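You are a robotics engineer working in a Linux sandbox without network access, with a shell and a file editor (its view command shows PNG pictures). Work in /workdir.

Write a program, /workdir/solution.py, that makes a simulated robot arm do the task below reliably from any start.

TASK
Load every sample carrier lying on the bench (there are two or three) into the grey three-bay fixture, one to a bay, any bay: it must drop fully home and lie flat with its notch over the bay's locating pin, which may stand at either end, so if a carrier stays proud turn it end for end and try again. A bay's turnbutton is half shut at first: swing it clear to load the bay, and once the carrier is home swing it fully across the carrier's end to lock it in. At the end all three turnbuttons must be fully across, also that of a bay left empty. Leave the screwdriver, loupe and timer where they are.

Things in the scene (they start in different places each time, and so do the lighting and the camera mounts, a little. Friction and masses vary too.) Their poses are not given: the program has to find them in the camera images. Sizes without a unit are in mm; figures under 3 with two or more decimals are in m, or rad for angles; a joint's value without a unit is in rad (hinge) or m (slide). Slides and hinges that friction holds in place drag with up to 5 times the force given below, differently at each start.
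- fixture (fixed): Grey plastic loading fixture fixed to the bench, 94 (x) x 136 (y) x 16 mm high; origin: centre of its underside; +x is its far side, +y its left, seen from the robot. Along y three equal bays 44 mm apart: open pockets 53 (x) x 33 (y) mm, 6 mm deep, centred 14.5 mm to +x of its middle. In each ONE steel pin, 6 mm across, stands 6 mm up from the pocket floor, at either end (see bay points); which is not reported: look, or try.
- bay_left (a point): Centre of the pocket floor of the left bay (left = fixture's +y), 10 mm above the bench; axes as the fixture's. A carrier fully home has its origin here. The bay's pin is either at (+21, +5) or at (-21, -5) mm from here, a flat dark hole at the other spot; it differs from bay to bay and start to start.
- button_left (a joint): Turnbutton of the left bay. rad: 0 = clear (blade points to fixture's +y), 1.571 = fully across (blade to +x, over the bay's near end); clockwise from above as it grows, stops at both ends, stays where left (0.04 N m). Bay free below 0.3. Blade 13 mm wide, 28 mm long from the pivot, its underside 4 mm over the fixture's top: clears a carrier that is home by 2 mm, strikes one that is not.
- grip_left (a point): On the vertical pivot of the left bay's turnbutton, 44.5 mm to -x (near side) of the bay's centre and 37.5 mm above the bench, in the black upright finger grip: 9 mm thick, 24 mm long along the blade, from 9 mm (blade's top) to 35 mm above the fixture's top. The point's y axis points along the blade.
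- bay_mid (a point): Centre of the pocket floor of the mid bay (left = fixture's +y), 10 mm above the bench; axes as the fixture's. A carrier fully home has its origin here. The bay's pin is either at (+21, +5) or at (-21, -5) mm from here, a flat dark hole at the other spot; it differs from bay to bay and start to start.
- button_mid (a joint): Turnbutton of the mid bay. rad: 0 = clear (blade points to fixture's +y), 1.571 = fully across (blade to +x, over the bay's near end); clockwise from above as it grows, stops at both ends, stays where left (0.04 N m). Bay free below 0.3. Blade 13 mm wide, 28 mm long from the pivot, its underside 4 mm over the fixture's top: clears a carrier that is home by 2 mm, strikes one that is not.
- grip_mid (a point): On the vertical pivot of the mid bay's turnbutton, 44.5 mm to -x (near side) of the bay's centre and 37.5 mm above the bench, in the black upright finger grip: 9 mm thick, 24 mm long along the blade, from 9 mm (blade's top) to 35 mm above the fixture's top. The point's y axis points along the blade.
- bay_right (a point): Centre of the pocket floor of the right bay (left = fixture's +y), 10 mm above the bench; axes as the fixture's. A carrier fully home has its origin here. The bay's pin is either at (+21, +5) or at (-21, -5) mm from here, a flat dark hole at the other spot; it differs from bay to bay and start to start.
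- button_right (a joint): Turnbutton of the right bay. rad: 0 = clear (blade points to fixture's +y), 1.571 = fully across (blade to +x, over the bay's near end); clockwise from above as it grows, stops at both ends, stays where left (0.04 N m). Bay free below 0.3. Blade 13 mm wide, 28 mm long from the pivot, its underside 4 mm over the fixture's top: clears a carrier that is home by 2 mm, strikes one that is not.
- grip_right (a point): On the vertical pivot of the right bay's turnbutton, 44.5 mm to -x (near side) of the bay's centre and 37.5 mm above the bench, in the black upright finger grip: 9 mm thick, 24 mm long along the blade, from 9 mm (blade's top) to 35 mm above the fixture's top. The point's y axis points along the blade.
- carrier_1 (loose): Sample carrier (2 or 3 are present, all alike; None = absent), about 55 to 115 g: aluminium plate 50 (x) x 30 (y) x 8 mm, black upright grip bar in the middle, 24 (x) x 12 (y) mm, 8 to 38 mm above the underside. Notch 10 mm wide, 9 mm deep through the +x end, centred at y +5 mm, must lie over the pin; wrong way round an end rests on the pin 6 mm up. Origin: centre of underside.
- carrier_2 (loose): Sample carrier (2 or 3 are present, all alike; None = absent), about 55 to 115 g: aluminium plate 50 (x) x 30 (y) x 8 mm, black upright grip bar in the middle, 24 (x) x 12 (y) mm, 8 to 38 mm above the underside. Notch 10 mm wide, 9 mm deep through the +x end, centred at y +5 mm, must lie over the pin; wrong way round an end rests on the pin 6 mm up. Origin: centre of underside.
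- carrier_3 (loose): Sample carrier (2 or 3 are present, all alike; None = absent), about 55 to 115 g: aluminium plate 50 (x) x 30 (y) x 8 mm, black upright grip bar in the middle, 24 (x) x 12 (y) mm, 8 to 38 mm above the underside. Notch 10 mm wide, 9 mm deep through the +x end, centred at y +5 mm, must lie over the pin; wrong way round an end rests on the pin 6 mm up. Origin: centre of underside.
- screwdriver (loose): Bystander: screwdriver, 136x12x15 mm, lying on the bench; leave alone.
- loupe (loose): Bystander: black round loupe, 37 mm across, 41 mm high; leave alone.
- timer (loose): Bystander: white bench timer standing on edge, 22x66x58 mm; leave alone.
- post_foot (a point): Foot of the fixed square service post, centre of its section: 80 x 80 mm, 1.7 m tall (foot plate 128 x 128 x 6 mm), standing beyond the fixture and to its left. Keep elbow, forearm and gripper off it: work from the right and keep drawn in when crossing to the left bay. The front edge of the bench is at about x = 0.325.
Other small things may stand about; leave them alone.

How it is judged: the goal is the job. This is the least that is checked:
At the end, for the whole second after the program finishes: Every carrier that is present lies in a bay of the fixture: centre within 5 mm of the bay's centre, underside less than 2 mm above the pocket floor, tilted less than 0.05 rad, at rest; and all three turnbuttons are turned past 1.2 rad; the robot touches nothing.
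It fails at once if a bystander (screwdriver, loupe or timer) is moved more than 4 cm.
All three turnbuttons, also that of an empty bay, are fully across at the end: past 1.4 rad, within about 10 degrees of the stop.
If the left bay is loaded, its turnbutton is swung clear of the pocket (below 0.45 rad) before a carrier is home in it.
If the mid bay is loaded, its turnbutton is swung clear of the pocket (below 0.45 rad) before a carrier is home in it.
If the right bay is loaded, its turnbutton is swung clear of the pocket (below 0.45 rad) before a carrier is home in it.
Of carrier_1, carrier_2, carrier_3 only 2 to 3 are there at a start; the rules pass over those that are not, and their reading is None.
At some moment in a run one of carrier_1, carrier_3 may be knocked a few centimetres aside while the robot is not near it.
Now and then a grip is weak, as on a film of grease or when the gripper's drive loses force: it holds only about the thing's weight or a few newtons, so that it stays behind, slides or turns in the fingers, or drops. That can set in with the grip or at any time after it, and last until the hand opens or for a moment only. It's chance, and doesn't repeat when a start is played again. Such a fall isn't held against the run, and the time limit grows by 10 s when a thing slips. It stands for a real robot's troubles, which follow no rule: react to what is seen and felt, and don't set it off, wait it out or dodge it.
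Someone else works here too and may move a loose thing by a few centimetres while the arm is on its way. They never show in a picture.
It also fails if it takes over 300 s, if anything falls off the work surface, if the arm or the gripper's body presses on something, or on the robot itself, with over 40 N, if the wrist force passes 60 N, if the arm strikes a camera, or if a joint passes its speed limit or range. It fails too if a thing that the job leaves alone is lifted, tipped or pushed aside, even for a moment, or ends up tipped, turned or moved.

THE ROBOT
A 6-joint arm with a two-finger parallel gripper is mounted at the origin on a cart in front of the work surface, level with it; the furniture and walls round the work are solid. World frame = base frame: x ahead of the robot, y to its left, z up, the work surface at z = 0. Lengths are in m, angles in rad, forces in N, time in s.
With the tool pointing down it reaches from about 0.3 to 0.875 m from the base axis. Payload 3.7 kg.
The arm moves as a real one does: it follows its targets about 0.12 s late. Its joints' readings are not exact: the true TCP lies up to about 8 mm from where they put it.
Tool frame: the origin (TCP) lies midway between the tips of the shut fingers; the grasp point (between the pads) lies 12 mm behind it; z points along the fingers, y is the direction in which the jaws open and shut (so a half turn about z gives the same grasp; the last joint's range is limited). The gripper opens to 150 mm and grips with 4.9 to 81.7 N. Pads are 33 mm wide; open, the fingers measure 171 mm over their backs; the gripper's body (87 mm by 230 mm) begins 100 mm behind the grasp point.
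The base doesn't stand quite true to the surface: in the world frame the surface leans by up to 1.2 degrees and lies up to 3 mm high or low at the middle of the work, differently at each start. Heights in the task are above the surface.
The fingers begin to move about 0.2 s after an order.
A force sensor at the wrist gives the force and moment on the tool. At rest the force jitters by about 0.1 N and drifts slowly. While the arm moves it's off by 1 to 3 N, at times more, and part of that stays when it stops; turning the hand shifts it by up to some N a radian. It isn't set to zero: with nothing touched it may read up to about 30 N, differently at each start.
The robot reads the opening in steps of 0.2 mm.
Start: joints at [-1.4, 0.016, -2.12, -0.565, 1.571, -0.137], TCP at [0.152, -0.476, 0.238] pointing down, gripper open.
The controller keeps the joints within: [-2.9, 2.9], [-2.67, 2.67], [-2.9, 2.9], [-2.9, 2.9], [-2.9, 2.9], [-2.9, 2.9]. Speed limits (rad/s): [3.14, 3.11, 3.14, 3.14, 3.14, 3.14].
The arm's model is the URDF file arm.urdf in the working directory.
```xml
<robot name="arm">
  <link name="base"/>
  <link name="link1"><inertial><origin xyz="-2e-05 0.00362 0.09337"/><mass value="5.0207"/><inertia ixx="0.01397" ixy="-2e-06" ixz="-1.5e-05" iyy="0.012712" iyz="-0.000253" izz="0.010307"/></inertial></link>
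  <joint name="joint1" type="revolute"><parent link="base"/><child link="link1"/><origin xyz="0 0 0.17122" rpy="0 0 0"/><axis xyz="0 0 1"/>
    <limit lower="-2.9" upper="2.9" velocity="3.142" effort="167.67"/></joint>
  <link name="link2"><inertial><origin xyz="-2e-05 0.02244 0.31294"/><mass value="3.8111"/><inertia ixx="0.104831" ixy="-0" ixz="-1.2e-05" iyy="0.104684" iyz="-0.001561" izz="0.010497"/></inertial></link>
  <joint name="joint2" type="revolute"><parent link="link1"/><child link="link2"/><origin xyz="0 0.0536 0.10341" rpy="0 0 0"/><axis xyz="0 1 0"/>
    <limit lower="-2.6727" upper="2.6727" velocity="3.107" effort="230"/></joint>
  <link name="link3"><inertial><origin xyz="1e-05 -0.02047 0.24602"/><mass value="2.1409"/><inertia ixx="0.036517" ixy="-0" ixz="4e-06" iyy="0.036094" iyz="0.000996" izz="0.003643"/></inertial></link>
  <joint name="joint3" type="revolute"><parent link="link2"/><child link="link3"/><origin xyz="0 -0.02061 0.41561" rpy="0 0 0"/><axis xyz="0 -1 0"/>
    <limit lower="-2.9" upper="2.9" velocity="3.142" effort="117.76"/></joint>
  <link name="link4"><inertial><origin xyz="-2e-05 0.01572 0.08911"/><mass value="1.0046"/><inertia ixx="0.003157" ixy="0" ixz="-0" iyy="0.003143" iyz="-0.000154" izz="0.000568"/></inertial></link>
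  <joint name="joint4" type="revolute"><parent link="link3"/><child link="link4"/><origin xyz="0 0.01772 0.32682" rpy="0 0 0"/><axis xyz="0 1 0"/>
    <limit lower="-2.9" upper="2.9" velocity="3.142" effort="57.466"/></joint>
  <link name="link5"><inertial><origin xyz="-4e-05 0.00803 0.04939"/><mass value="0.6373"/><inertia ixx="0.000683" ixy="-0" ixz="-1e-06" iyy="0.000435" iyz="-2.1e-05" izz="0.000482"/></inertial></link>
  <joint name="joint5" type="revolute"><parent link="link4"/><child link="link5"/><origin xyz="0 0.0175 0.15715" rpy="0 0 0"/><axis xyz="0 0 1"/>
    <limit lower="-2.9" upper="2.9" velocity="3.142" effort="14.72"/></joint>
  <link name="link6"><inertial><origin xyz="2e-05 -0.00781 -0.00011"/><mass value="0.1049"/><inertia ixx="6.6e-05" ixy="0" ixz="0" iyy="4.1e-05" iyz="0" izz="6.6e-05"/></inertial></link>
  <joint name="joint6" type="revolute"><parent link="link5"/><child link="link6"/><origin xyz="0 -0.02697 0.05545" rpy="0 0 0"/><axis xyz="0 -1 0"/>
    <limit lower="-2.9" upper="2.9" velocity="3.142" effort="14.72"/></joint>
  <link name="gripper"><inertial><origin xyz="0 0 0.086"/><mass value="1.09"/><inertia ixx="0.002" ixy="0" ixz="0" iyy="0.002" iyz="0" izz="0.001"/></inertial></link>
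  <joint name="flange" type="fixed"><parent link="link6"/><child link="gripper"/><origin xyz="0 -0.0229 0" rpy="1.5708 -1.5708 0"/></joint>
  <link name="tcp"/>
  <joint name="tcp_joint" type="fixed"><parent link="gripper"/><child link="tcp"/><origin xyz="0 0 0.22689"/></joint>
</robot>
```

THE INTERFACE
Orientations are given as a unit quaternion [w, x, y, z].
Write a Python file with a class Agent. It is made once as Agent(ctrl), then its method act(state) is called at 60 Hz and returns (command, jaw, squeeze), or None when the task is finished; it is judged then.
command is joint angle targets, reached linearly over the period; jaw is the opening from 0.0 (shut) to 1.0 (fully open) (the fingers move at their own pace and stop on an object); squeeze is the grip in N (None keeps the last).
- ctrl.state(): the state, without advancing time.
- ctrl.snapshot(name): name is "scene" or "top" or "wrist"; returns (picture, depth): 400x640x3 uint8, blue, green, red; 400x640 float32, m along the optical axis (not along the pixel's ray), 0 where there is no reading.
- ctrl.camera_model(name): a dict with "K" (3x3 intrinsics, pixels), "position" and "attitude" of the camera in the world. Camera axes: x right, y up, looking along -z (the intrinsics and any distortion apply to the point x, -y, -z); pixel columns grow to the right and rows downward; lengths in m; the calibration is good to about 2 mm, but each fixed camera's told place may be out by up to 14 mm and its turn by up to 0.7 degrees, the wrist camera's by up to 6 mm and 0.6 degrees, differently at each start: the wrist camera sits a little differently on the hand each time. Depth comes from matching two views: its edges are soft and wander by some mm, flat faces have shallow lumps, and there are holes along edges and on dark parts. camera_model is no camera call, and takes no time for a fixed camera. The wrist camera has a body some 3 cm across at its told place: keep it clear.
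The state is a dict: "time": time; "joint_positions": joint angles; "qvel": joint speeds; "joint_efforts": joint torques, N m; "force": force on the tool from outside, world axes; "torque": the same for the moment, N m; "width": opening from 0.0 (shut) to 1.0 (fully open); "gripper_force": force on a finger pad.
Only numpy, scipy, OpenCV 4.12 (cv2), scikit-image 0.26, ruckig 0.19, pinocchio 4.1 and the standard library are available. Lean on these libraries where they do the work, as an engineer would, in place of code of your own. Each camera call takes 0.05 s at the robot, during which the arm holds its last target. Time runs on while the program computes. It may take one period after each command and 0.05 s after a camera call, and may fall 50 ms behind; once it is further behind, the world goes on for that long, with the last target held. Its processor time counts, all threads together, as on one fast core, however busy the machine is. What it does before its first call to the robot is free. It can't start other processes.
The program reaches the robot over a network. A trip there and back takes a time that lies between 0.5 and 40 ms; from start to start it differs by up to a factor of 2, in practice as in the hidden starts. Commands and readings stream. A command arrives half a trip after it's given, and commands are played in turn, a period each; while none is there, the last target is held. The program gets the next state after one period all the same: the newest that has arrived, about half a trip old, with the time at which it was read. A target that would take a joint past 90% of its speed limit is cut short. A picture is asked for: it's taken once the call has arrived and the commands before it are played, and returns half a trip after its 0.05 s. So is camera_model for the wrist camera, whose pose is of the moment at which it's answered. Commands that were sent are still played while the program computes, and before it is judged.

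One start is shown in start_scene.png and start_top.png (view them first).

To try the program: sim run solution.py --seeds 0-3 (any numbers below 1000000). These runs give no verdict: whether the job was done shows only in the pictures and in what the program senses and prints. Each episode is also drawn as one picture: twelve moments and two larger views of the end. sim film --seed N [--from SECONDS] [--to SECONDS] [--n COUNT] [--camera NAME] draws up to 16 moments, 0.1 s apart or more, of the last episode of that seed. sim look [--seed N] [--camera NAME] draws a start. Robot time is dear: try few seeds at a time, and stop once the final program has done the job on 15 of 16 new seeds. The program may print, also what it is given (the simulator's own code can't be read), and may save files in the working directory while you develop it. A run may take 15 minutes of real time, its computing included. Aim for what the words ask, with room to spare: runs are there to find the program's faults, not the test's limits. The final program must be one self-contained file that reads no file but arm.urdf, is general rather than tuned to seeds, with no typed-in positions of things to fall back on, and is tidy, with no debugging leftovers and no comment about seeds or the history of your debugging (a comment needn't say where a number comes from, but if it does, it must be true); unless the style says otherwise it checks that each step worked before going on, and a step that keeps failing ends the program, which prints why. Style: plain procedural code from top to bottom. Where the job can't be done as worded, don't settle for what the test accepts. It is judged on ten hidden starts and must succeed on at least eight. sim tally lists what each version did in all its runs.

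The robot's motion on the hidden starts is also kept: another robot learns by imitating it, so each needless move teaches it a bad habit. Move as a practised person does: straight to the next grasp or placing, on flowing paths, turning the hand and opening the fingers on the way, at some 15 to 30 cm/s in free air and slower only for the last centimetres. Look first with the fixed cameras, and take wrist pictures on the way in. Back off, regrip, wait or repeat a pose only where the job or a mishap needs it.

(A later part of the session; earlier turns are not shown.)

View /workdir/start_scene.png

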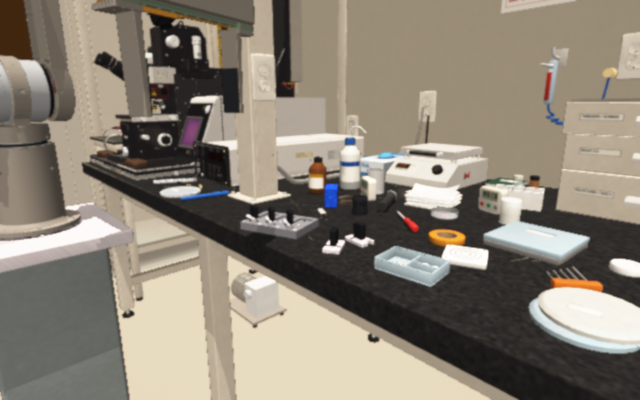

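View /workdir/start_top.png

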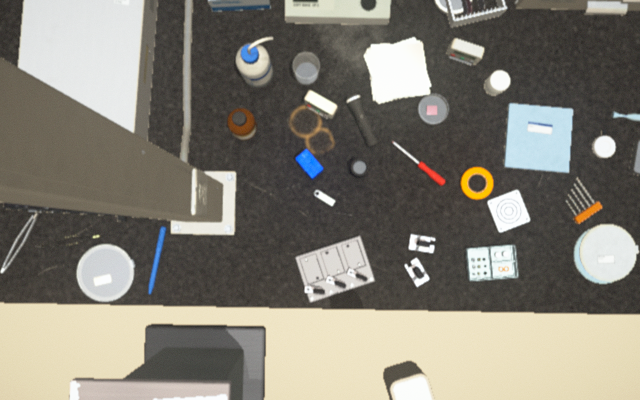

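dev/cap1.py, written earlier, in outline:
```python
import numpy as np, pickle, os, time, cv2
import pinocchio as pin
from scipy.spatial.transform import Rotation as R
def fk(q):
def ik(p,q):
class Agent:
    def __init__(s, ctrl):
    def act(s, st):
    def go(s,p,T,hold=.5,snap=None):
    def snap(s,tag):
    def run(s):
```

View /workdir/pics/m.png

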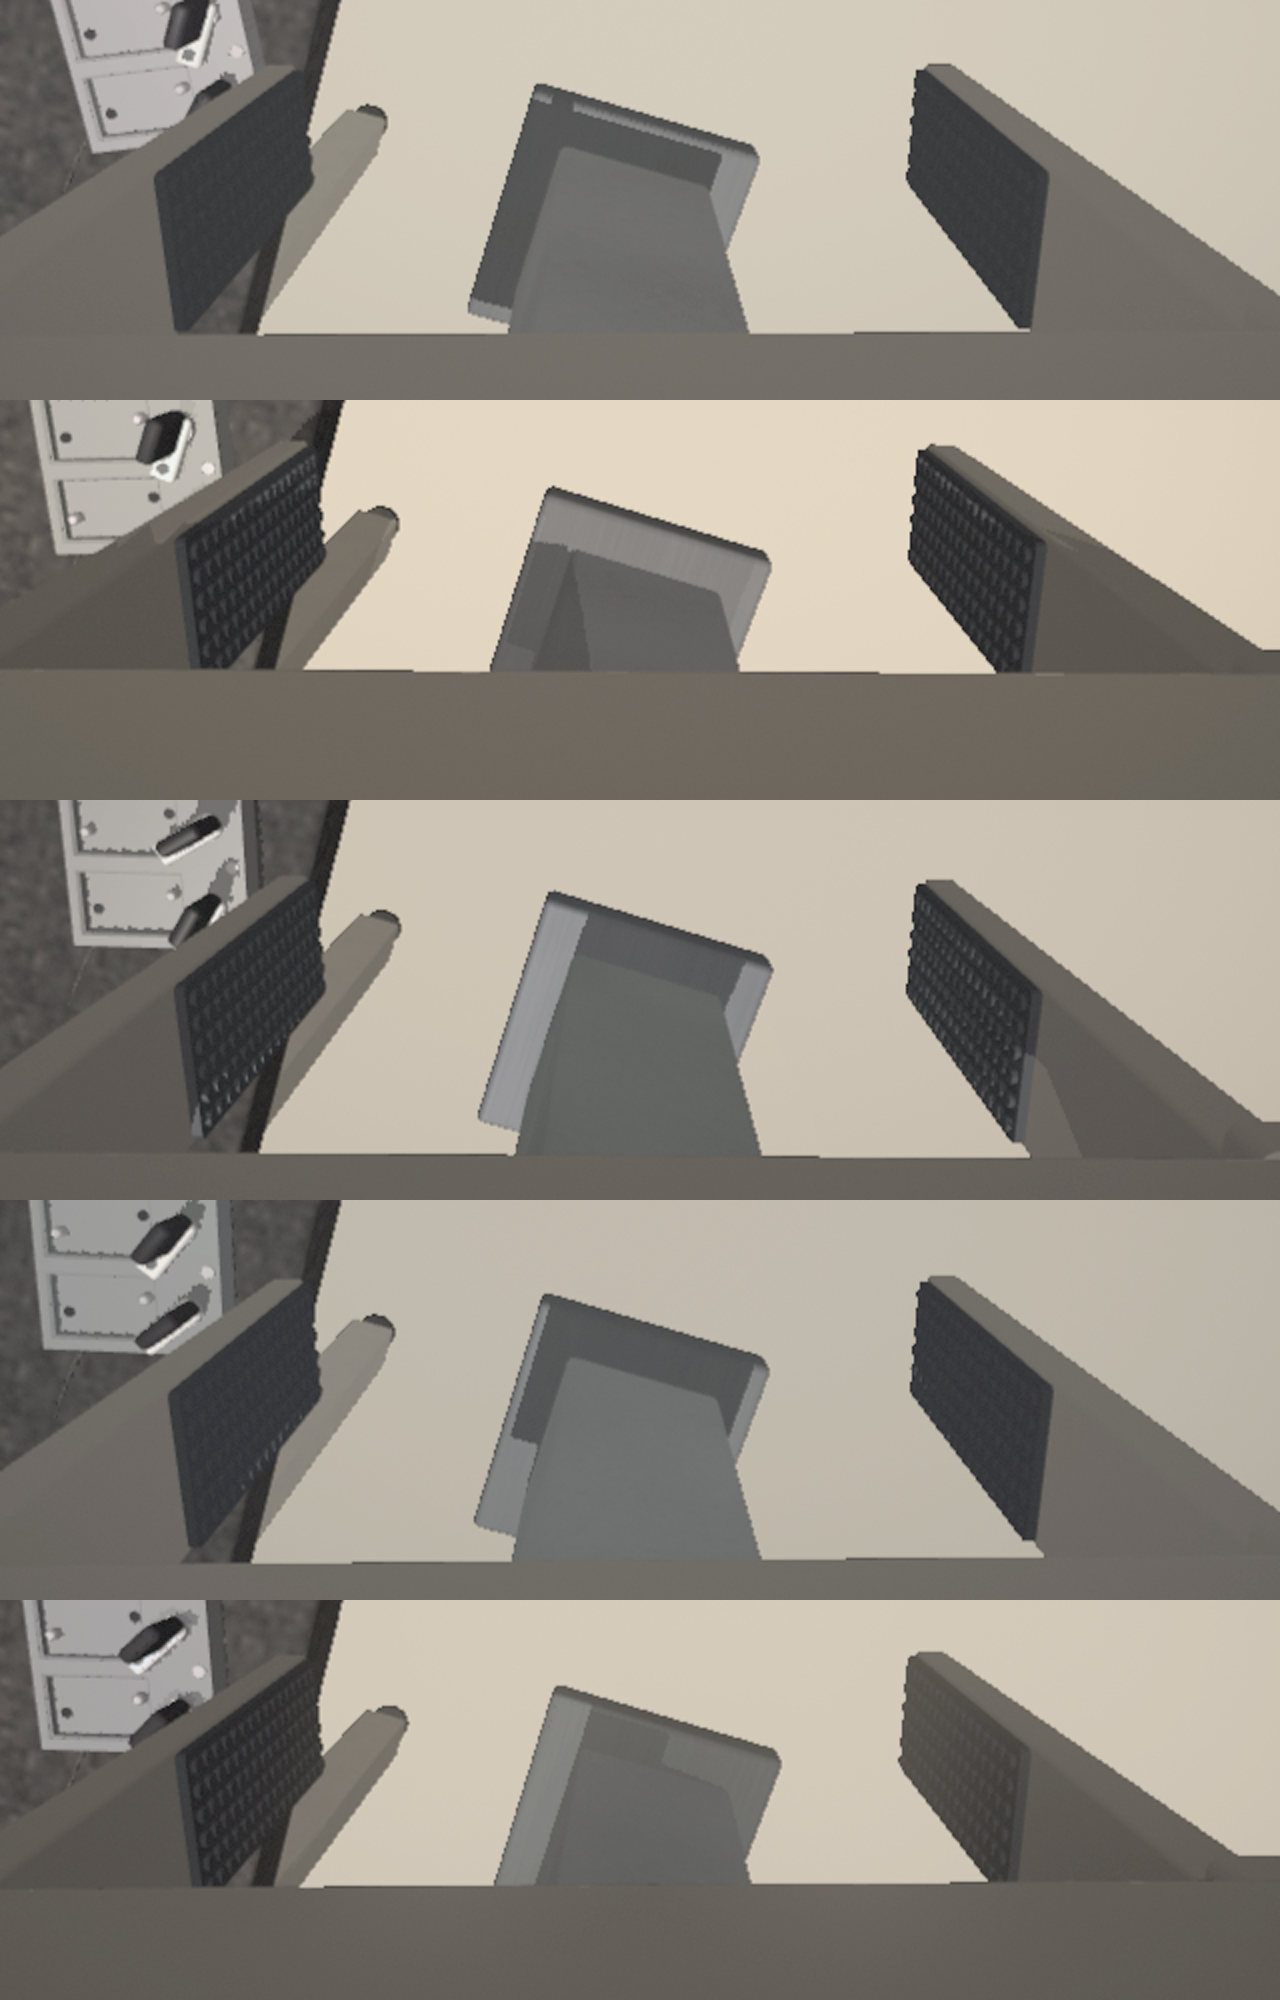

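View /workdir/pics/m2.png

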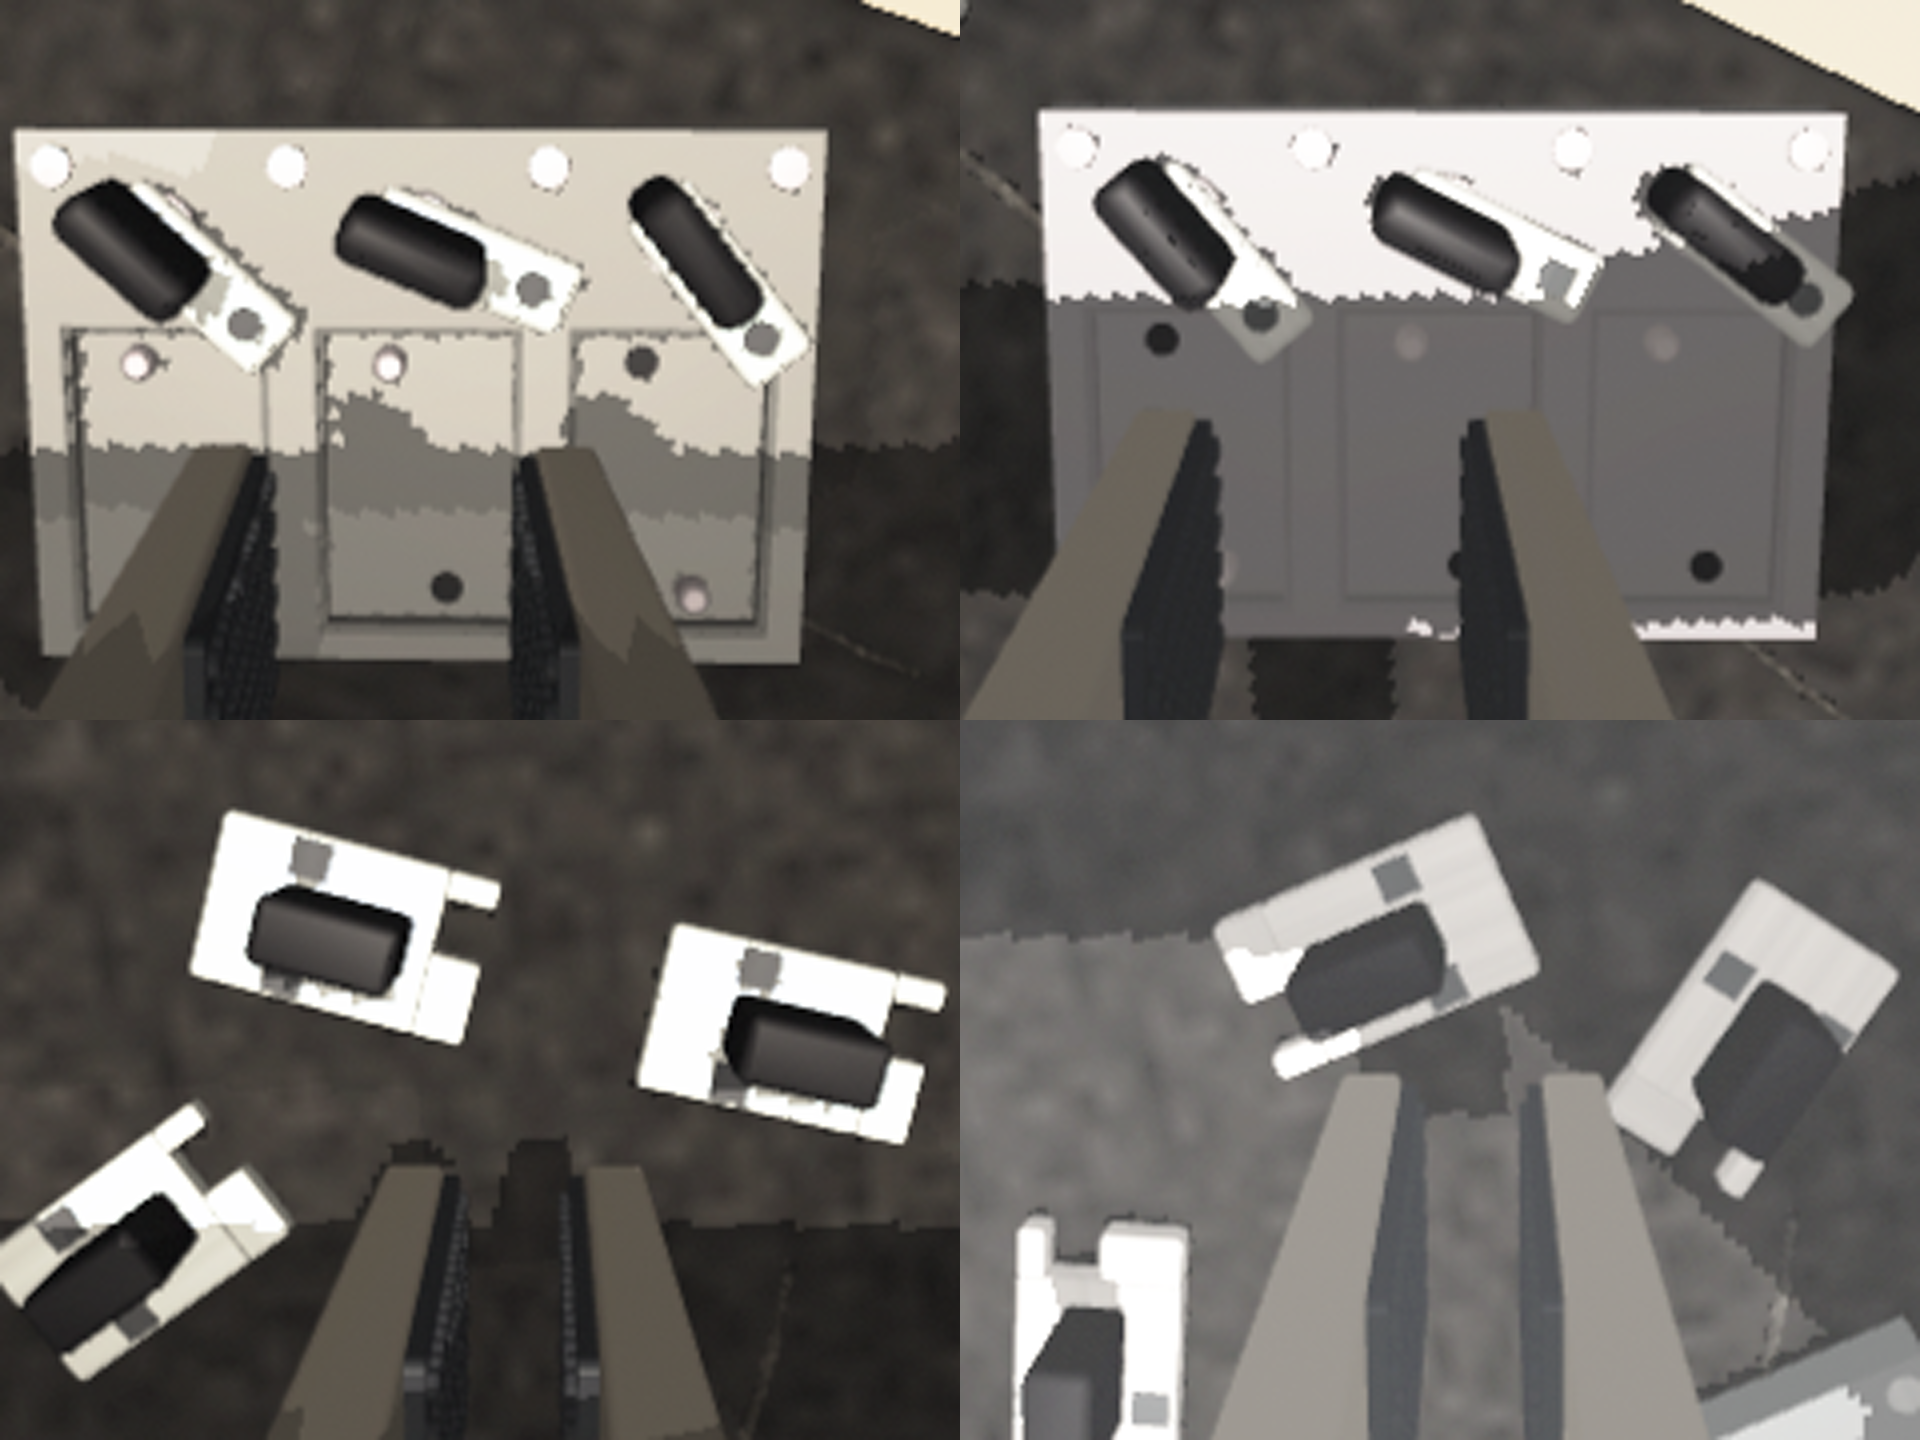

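```bash
cd /workdir; cat > dev/ba.py <<'E'
import sys;sys.path.insert(0,'dev')
import pickle,glob,cv2,numpy as np
from cap1 import fk
from scipy.spatial.transform import Rotation as R
from scipy.optimize import least_squares
np.set_printoptions(precision=2,suppress=True,linewidth=160)
def X(p):
    T=np.eye(4);T[:3,:3]=R.from_rotvec(p[3:]).as_matrix();T[:3,3]=p[:3];return T
def cam(cm):
    C=np.eye(4);C[:3,:3]=R.from_quat(np.roll(cm['attitude'],-1)).as_matrix()@np.diag([1,-1,-1]);C[:3,3]=cm['position'];return C
ap=lambda T,P:P@T[:3,:3].T+T[:3,3]
def proj(K,T,P):
    p=ap(T,P);return p[:,:2]/p[:,2:]*K[0,0]+K[:2,2]
def search(g,uv,n,r,pol=1):
    s=np.arange(-r-1,r+1.01,.5);q=(uv[:,None]+n[:,None]*s[None,:,None]).astype(np.float32)
    pr=cv2.remap(g,q[...,0],q[...,1],cv2.INTER_LINEAR,borderMode=cv2.BORDER_REPLICATE)
    d=(pr[:,:-2]-pr[:,2:]);d=d*pol if np.ndim(pol)==0 else np.where(pol[:,None]==0,abs(d),d*pol[:,None]);s=s[1:-1]
    k=np.argmax((d/(pr[:,1:-1]+10))[:,1:-1],1)+1;i=np.arange(len(k))
    for _ in range(2):
        k=np.clip(k+np.argmax([d[i,k-1],d[i,k],d[i,k+1]],0)-1,1,len(s)-2)
    a,b,c=d[i,k-1],d[i,k],d[i,k+1]
    off=s[k]+.5*np.clip(.5*(a-c)/np.minimum(a-2*b+c,-1e-6),-1,1)
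    return uv+n*off[:,None],b/(pr[i,k+1]+10)
def rect():
    P=[];N=[]
    for sg in(1,-1):
        for y in np.arange(-.065,.066,.002):P.append([sg*.047,y,.016]);N.append([sg,0,0])
        for x in np.arange(-.044,.045,.002):P.append([x,sg*.068,.016]);N.append([0,sg,0])
    return np.array(P),np.array(N,float)
P,N=rect()
def meas(s,K,T,r):
    g=cv2.cvtColor(s['im'],6).astype(np.float32)
    eye=np.linalg.inv(T)[:3,3];ok=((eye-P)*N).sum(1)<0.008
    uv=proj(K,T,P);t=proj(K,T,P+np.cross([0,0,1],N)*1e-3)-uv;n=np.c_[t[:,1],-t[:,0]];n/=np.linalg.norm(n,axis=1)[:,None]
    n*=np.sign((n*(proj(K,T,P+N*1e-3)-uv)).sum(1))[:,None]
    de=s['de'];m=cv2.dilate(((de>0)&(de<.225)).astype(np.uint8),np.ones((17,17)))
    ii=np.clip(uv.astype(int),0,[639,399]);ok&=(m[ii[:,1],ii[:,0]]==0)&(uv[:,0]>3)
    e,st=search(g,uv,n,r);ok&=st>.15
    return P[ok],e[ok],n[ok]
if __name__=='__main__':
  out={}
  for f in sorted(glob.glob('data/c1_*')):
    D,sh,log,F,fy=pickle.load(open(f,'rb'));K=D['wrist'][1]['K']
    M0=np.linalg.inv(fk(sh[0]['a']['joint_positions']))@cam(D['wrist'][1])
    V=[s for s in sh if s['tag'] in('high','cal')];H=[fk(s['b']['joint_positions']) for s in V]
    def Ts(p,H=H):
        M=M0.copy();M[:3,:3]=X(p[:6])[:3,:3]@M0[:3,:3];M[:3,3]+=p[:3]
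        return [np.linalg.inv(h@M)@X([*F,0,0,0,fy])@X(p[6:12]) for h in H]
    p=np.zeros(12);pr=np.array([.004]*3+[.007]*3+[.03]*3+[.02]*3)
    # coarse: per-view grid search
    ob=[]
    for s,T in zip(V,Ts(p)):
        x=np.zeros(6)
        for r in(45,25,12,6,3,2):
            a,e,n=meas(s,K,T@X(x),r)
            x=least_squares(lambda x:np.r_[((proj(K,T@X(x),a)-e)*n).sum(1),x/[.03,.03,.003,.003,.003,.05]],x,loss='soft_l1').x
        ob.append((a,e,n))
    for it in range(4):
        res=lambda p:np.concatenate([((proj(K,T,a)-e)*n).sum(1) for T,(a,e,n) in zip(Ts(p),ob)]+[p/pr])
        p=least_squares(res,p,loss='cauchy',f_scale=.5 if it else 3,x_scale=pr).x
        ob=[meas(s,K,T,4 if it<2 else 2) for s,T in zip(V,Ts(p))]
    print(f,'mount',p[:3]*1e3,np.degrees(p[3:6]),'fix',p[6:9]*1e3,np.degrees(p[9:]))
    for s,T,(a,e,n) in zip(V,Ts(p),ob):
        r=((proj(K,T,a)-e)*n).sum(1)
        x=least_squares(lambda x:np.r_[((proj(K,T@X([*x[:3],0,0,x[3]]),a)-e)*n).sum(1),x/.01],np.zeros(4),loss='cauchy',f_scale=.5).x
        # depth check
        G=np.array([[x_,y_,.010] for x_ in np.arange(0,.03,.003) for b in(-.044,0,.044) for y_ in b+np.arange(-.008,.009,.004)])
        uv=proj(K,T,G).round().astype(int);dz=s['de'][uv[:,1],uv[:,0]]-ap(T,G)[:,2];dz=dz[abs(dz)<.02]
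        print('   ',len(a),'med|r| %.2f mean %.2f'%(np.median(abs(r)),r.mean()),x[:3]*1e3,np.degrees(x[3:]),'depth',np.percentile(dz*1e3,[10,50,90]))
    for s in sh:
        if s['tag']!='moving':continue
        qa,qb=s['a']['joint_positions'],s['b']['joint_positions'];Ta,Tb=Ts(p,[fk(qa),fk(qb)])
        for nm,T in(('a',Ta),('b',Tb)):
            x=np.zeros(4)
            for r in(20,10,5,2):
                a,e,n=meas(s,K,T@X([*x[:3],0,0,x[3]]),r)
                x=least_squares(lambda x:np.r_[((proj(K,T@X([*x[:3],0,0,x[3]]),a)-e)*n).sum(1),x/.01],x,loss='soft_l1').x
            print('  moving',nm,x[:3]*1e3,np.degrees(x[3:]),round(s['b']['time']-s['a']['time'],3))
    out[f]=(M0,p)
  pickle.dump(out,open('data/ba.pk','wb'))
E
python dev/ba.py
```

```text
data/c1_44142.pk mount [-1.21 -0.66 -0.31] [-0.13  0.54 -0.  ] fix [ 3.78 15.77 -7.37] [ 0.46 -1.04 -0.06]
    172 med|r| 0.11 mean -0.00 [ 0.1  -0.07  0.07] [-0.01] depth [-0.19  1.12  2.06]
    164 med|r| 0.08 mean -0.03 [-0.02 -0.05 -0.01] [0.01] depth [-0.44  0.62  1.84]
    83 med|r| 0.11 mean -0.00 [-0.1  -0.01 -0.11] [0.1] depth [-0.33  0.72  1.59]
    160 med|r| 0.09 mean -0.06 [0.02 0.   0.37] [-0.01] depth [-0.6   0.44  1.38]
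    98 med|r| 0.11 mean -0.01 [-0.08 -0.01 -0.06] [0.03] depth [-0.58  0.38  1.28]
    103 med|r| 0.12 mean 0.03 [ 0.07 -0.03 -0.21] [-0.05] depth [-0.59  0.64  1.65]
    108 med|r| 0.14 mean -0.02 [ 0.04  0.2  -0.3 ] [0.05] depth [0.22 1.04 2.12]
  moving a [ 0.02  0.15 -2.7 ] [-0.02] 0.067
  moving b [ 0.33 -0.49  7.91] [-0.01] 0.067
  moving a [2.44 2.93 2.05] [-1.47] 0.067
  moving b [-7.44 -9.54 -5.85] [4.31] 0.067
data/c1_44268.pk mount [-5.02 -0.74 -0.32] [0.25 0.41 0.02] fix [-2.36  3.34 -8.24] [ 1.61 -0.25  0.15]
    179 med|r| 0.11 mean 0.03 [ 0.12 -0.04 -0.14] [0.] depth [0.41 1.29 2.52]
    171 med|r| 0.08 mean -0.01 [-0.   -0.01  0.03] [0.01] depth [-0.19  0.87  1.81]
    141 med|r| 0.15 mean -0.08 [-0.03 -0.13  0.24] [-0.07] depth [-0.11  0.98  1.94]
    160 med|r| 0.07 mean -0.03 [-0.02  0.01  0.1 ] [0.02] depth [-0.1   0.9   1.84]
    99 med|r| 0.10 mean 0.02 [-0.15  0.03 -0.11] [0.02] depth [-0.14  0.89  1.82]
    109 med|r| 0.08 mean 0.03 [ 0.16 -0.05 -0.17] [-0.01] depth [-0.14  0.92  1.91]
    112 med|r| 0.18 mean 0.09 [-0.02  0.16 -0.4 ] [0.07] depth [0.14 1.4  2.6 ]
  moving a [-0.01  0.07 -2.7 ] [0.01] 0.058
  moving b [ 0.22 -0.14  6.52] [0.01] 0.058
  moving a [2.18 3.43 1.43] [-1.48] 0.067
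  moving b [ -5.22 -10.75  -5.69] [4.36] 0.067
data/c1_44977.pk mount [ 3.65  0.23 -0.25] [ 0.46  0.4  -0.03] fix [-13.11   2.62  -7.3 ] [ 1.31 -0.41 -0.25]
    195 med|r| 0.10 mean -0.03 [ 0.09 -0.03  0.09] [0.02] depth [2.1  3.31 4.15]
    174 med|r| 0.07 mean -0.06 [-0.02  0.    0.16] [0.02] depth [1.77 2.62 3.66]
    152 med|r| 0.11 mean -0.04 [-0.04 -0.09  0.05] [-0.05] depth [1.98 2.87 3.7 ]
    89 med|r| 0.11 mean -0.02 [-0.05  0.05  0.04] [0.02] depth [1.89 2.69 3.81]
    97 med|r| 0.14 mean 0.06 [-0.14 -0.   -0.27] [0.04] depth [1.73 2.68 3.49]
    116 med|r| 0.10 mean -0.05 [ 0.09 -0.06 -0.06] [0.01] depth [1.67 2.59 3.52]
    123 med|r| 0.13 mean 0.06 [-0.08  0.14 -0.22] [0.01] depth [2.67 3.62 4.71]
  moving a [ 0.02  0.07 -1.95] [-0.] 0.058
  moving b [ 0.3  -0.21  7.29] [0.01] 0.058
  moving a [0.67 2.48 4.37] [-1.19] 0.067
  moving b [ -5.62 -13.24  -2.85] [4.71] 0.067
data/c1_47200.pk mount [ 2.32 -2.36 -0.16] [-0.25  0.53  0.05] fix [-8.74  3.83 -1.07] [1.3  0.04 0.59]
    187 med|r| 0.10 mean 0.02 [ 0.13 -0.   -0.11] [0.02] depth [-0.16  1.1   1.99]
    173 med|r| 0.09 mean -0.00 [0.   0.05 0.02] [0.01] depth [-0.46  0.47  1.49]
    146 med|r| 0.21 mean -0.12 [-0.02 -0.19  0.31] [-0.01] depth [-0.37  0.61  1.87]
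    86 med|r| 0.10 mean -0.05 [0.04 0.04 0.23] [-0.05] depth [-0.36  0.65  1.38]
    99 med|r| 0.13 mean 0.09 [-0.26 -0.02 -0.2 ] [0.01] depth [-0.38  0.64  1.63]
    114 med|r| 0.09 mean 0.03 [ 0.06 -0.06 -0.1 ] [-0.01] depth [-0.1   0.79  1.64]
    120 med|r| 0.27 mean 0.14 [-0.27  0.14 -0.27] [0.] depth [0.22 1.13 2.17]
  moving a [-0.03  0.07 -3.75] [-0.01] 0.075
  moving b [ 0.26 -0.31  8.02] [0.01] 0.075
  moving a [2.4  5.59 2.22] [-2.19] 0.075
  moving b [ -4.65 -11.49  -5.94] [4.43] 0.075
data/c1_48115.pk mount [-1.69  0.36 -0.24] [0.14 0.46 0.03] fix [ 5.38 -4.66 -4.49] [0.64 0.58 0.81]
    110 med|r| 0.11 mean -0.06 [ 0.24  0.02 -0.17] [0.01] depth [1.45 2.53 3.8 ]
    103 med|r| 0.08 mean -0.02 [ 0.03 -0.05 -0.06] [0.02] depth [0.96 2.07 3.05]
    143 med|r| 0.09 mean -0.02 [-0.02 -0.01 -0.01] [-0.03] depth [0.85 1.81 2.92]
    161 med|r| 0.07 mean -0.04 [-0.01 -0.03  0.17] [0.] depth [0.87 1.93 2.94]
    102 med|r| 0.10 mean 0.04 [-0.05  0.03 -0.14] [0.] depth [1.   1.98 2.82]
    106 med|r| 0.09 mean -0.01 [ 0.1  -0.03 -0.06] [0.] depth [0.58 1.95 3.1 ]
    111 med|r| 0.11 mean 0.11 [-0.08  0.07 -0.39] [0.02] depth [1.12 2.74 3.97]
  moving a [ 0.03  0.11 -3.71] [0.02] 0.083
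  moving b [ 0.28 -0.62  9.53] [0.03] 0.083
  moving a [2.03 4.95 2.43] [-2.23] 0.075
  moving b [ -4.48 -10.25  -5.96] [4.32] 0.075
data/c1_48394.pk mount [ 1.7   3.78 -0.3 ] [-0.01  0.52 -0.  ] fix [ -2.46 -14.59  -1.65] [1.03 0.74 0.11]
    190 med|r| 0.13 mean 0.02 [ 0.16 -0.05 -0.03] [0.02] depth [-0.69  0.42  1.59]
    176 med|r| 0.09 mean -0.05 [-0.04 -0.02  0.13] [0.01] depth [-0.92  0.06  1.01]
    164 med|r| 0.07 mean -0.01 [-0.01 -0.02  0.03] [-0.01] depth [-1.07  0.1   1.17]
    160 med|r| 0.06 mean 0.01 [-0.03 -0.01  0.04] [-0.02] depth [-0.89  0.02  0.88]
    98 med|r| 0.09 mean 0.02 [-0.11 -0.   -0.15] [0.] depth [-0.87 -0.1   0.77]
    112 med|r| 0.08 mean 0.02 [-0.02 -0.06 -0.03] [0.01] depth [-1.19  0.09  0.95]
    116 med|r| 0.27 mean 0.11 [-0.09  0.19 -0.38] [0.06] depth [-0.43  0.47  1.35]
  moving a [ 0.19  0.11 -3.73] [-0.] 0.083
  moving b [ 0.15 -0.6   9.56] [0.01] 0.083
  moving a [2.95 4.52 2.68] [-2.2] 0.075
  moving b [-5.95 -9.24 -5.86] [4.48] 0.075
```

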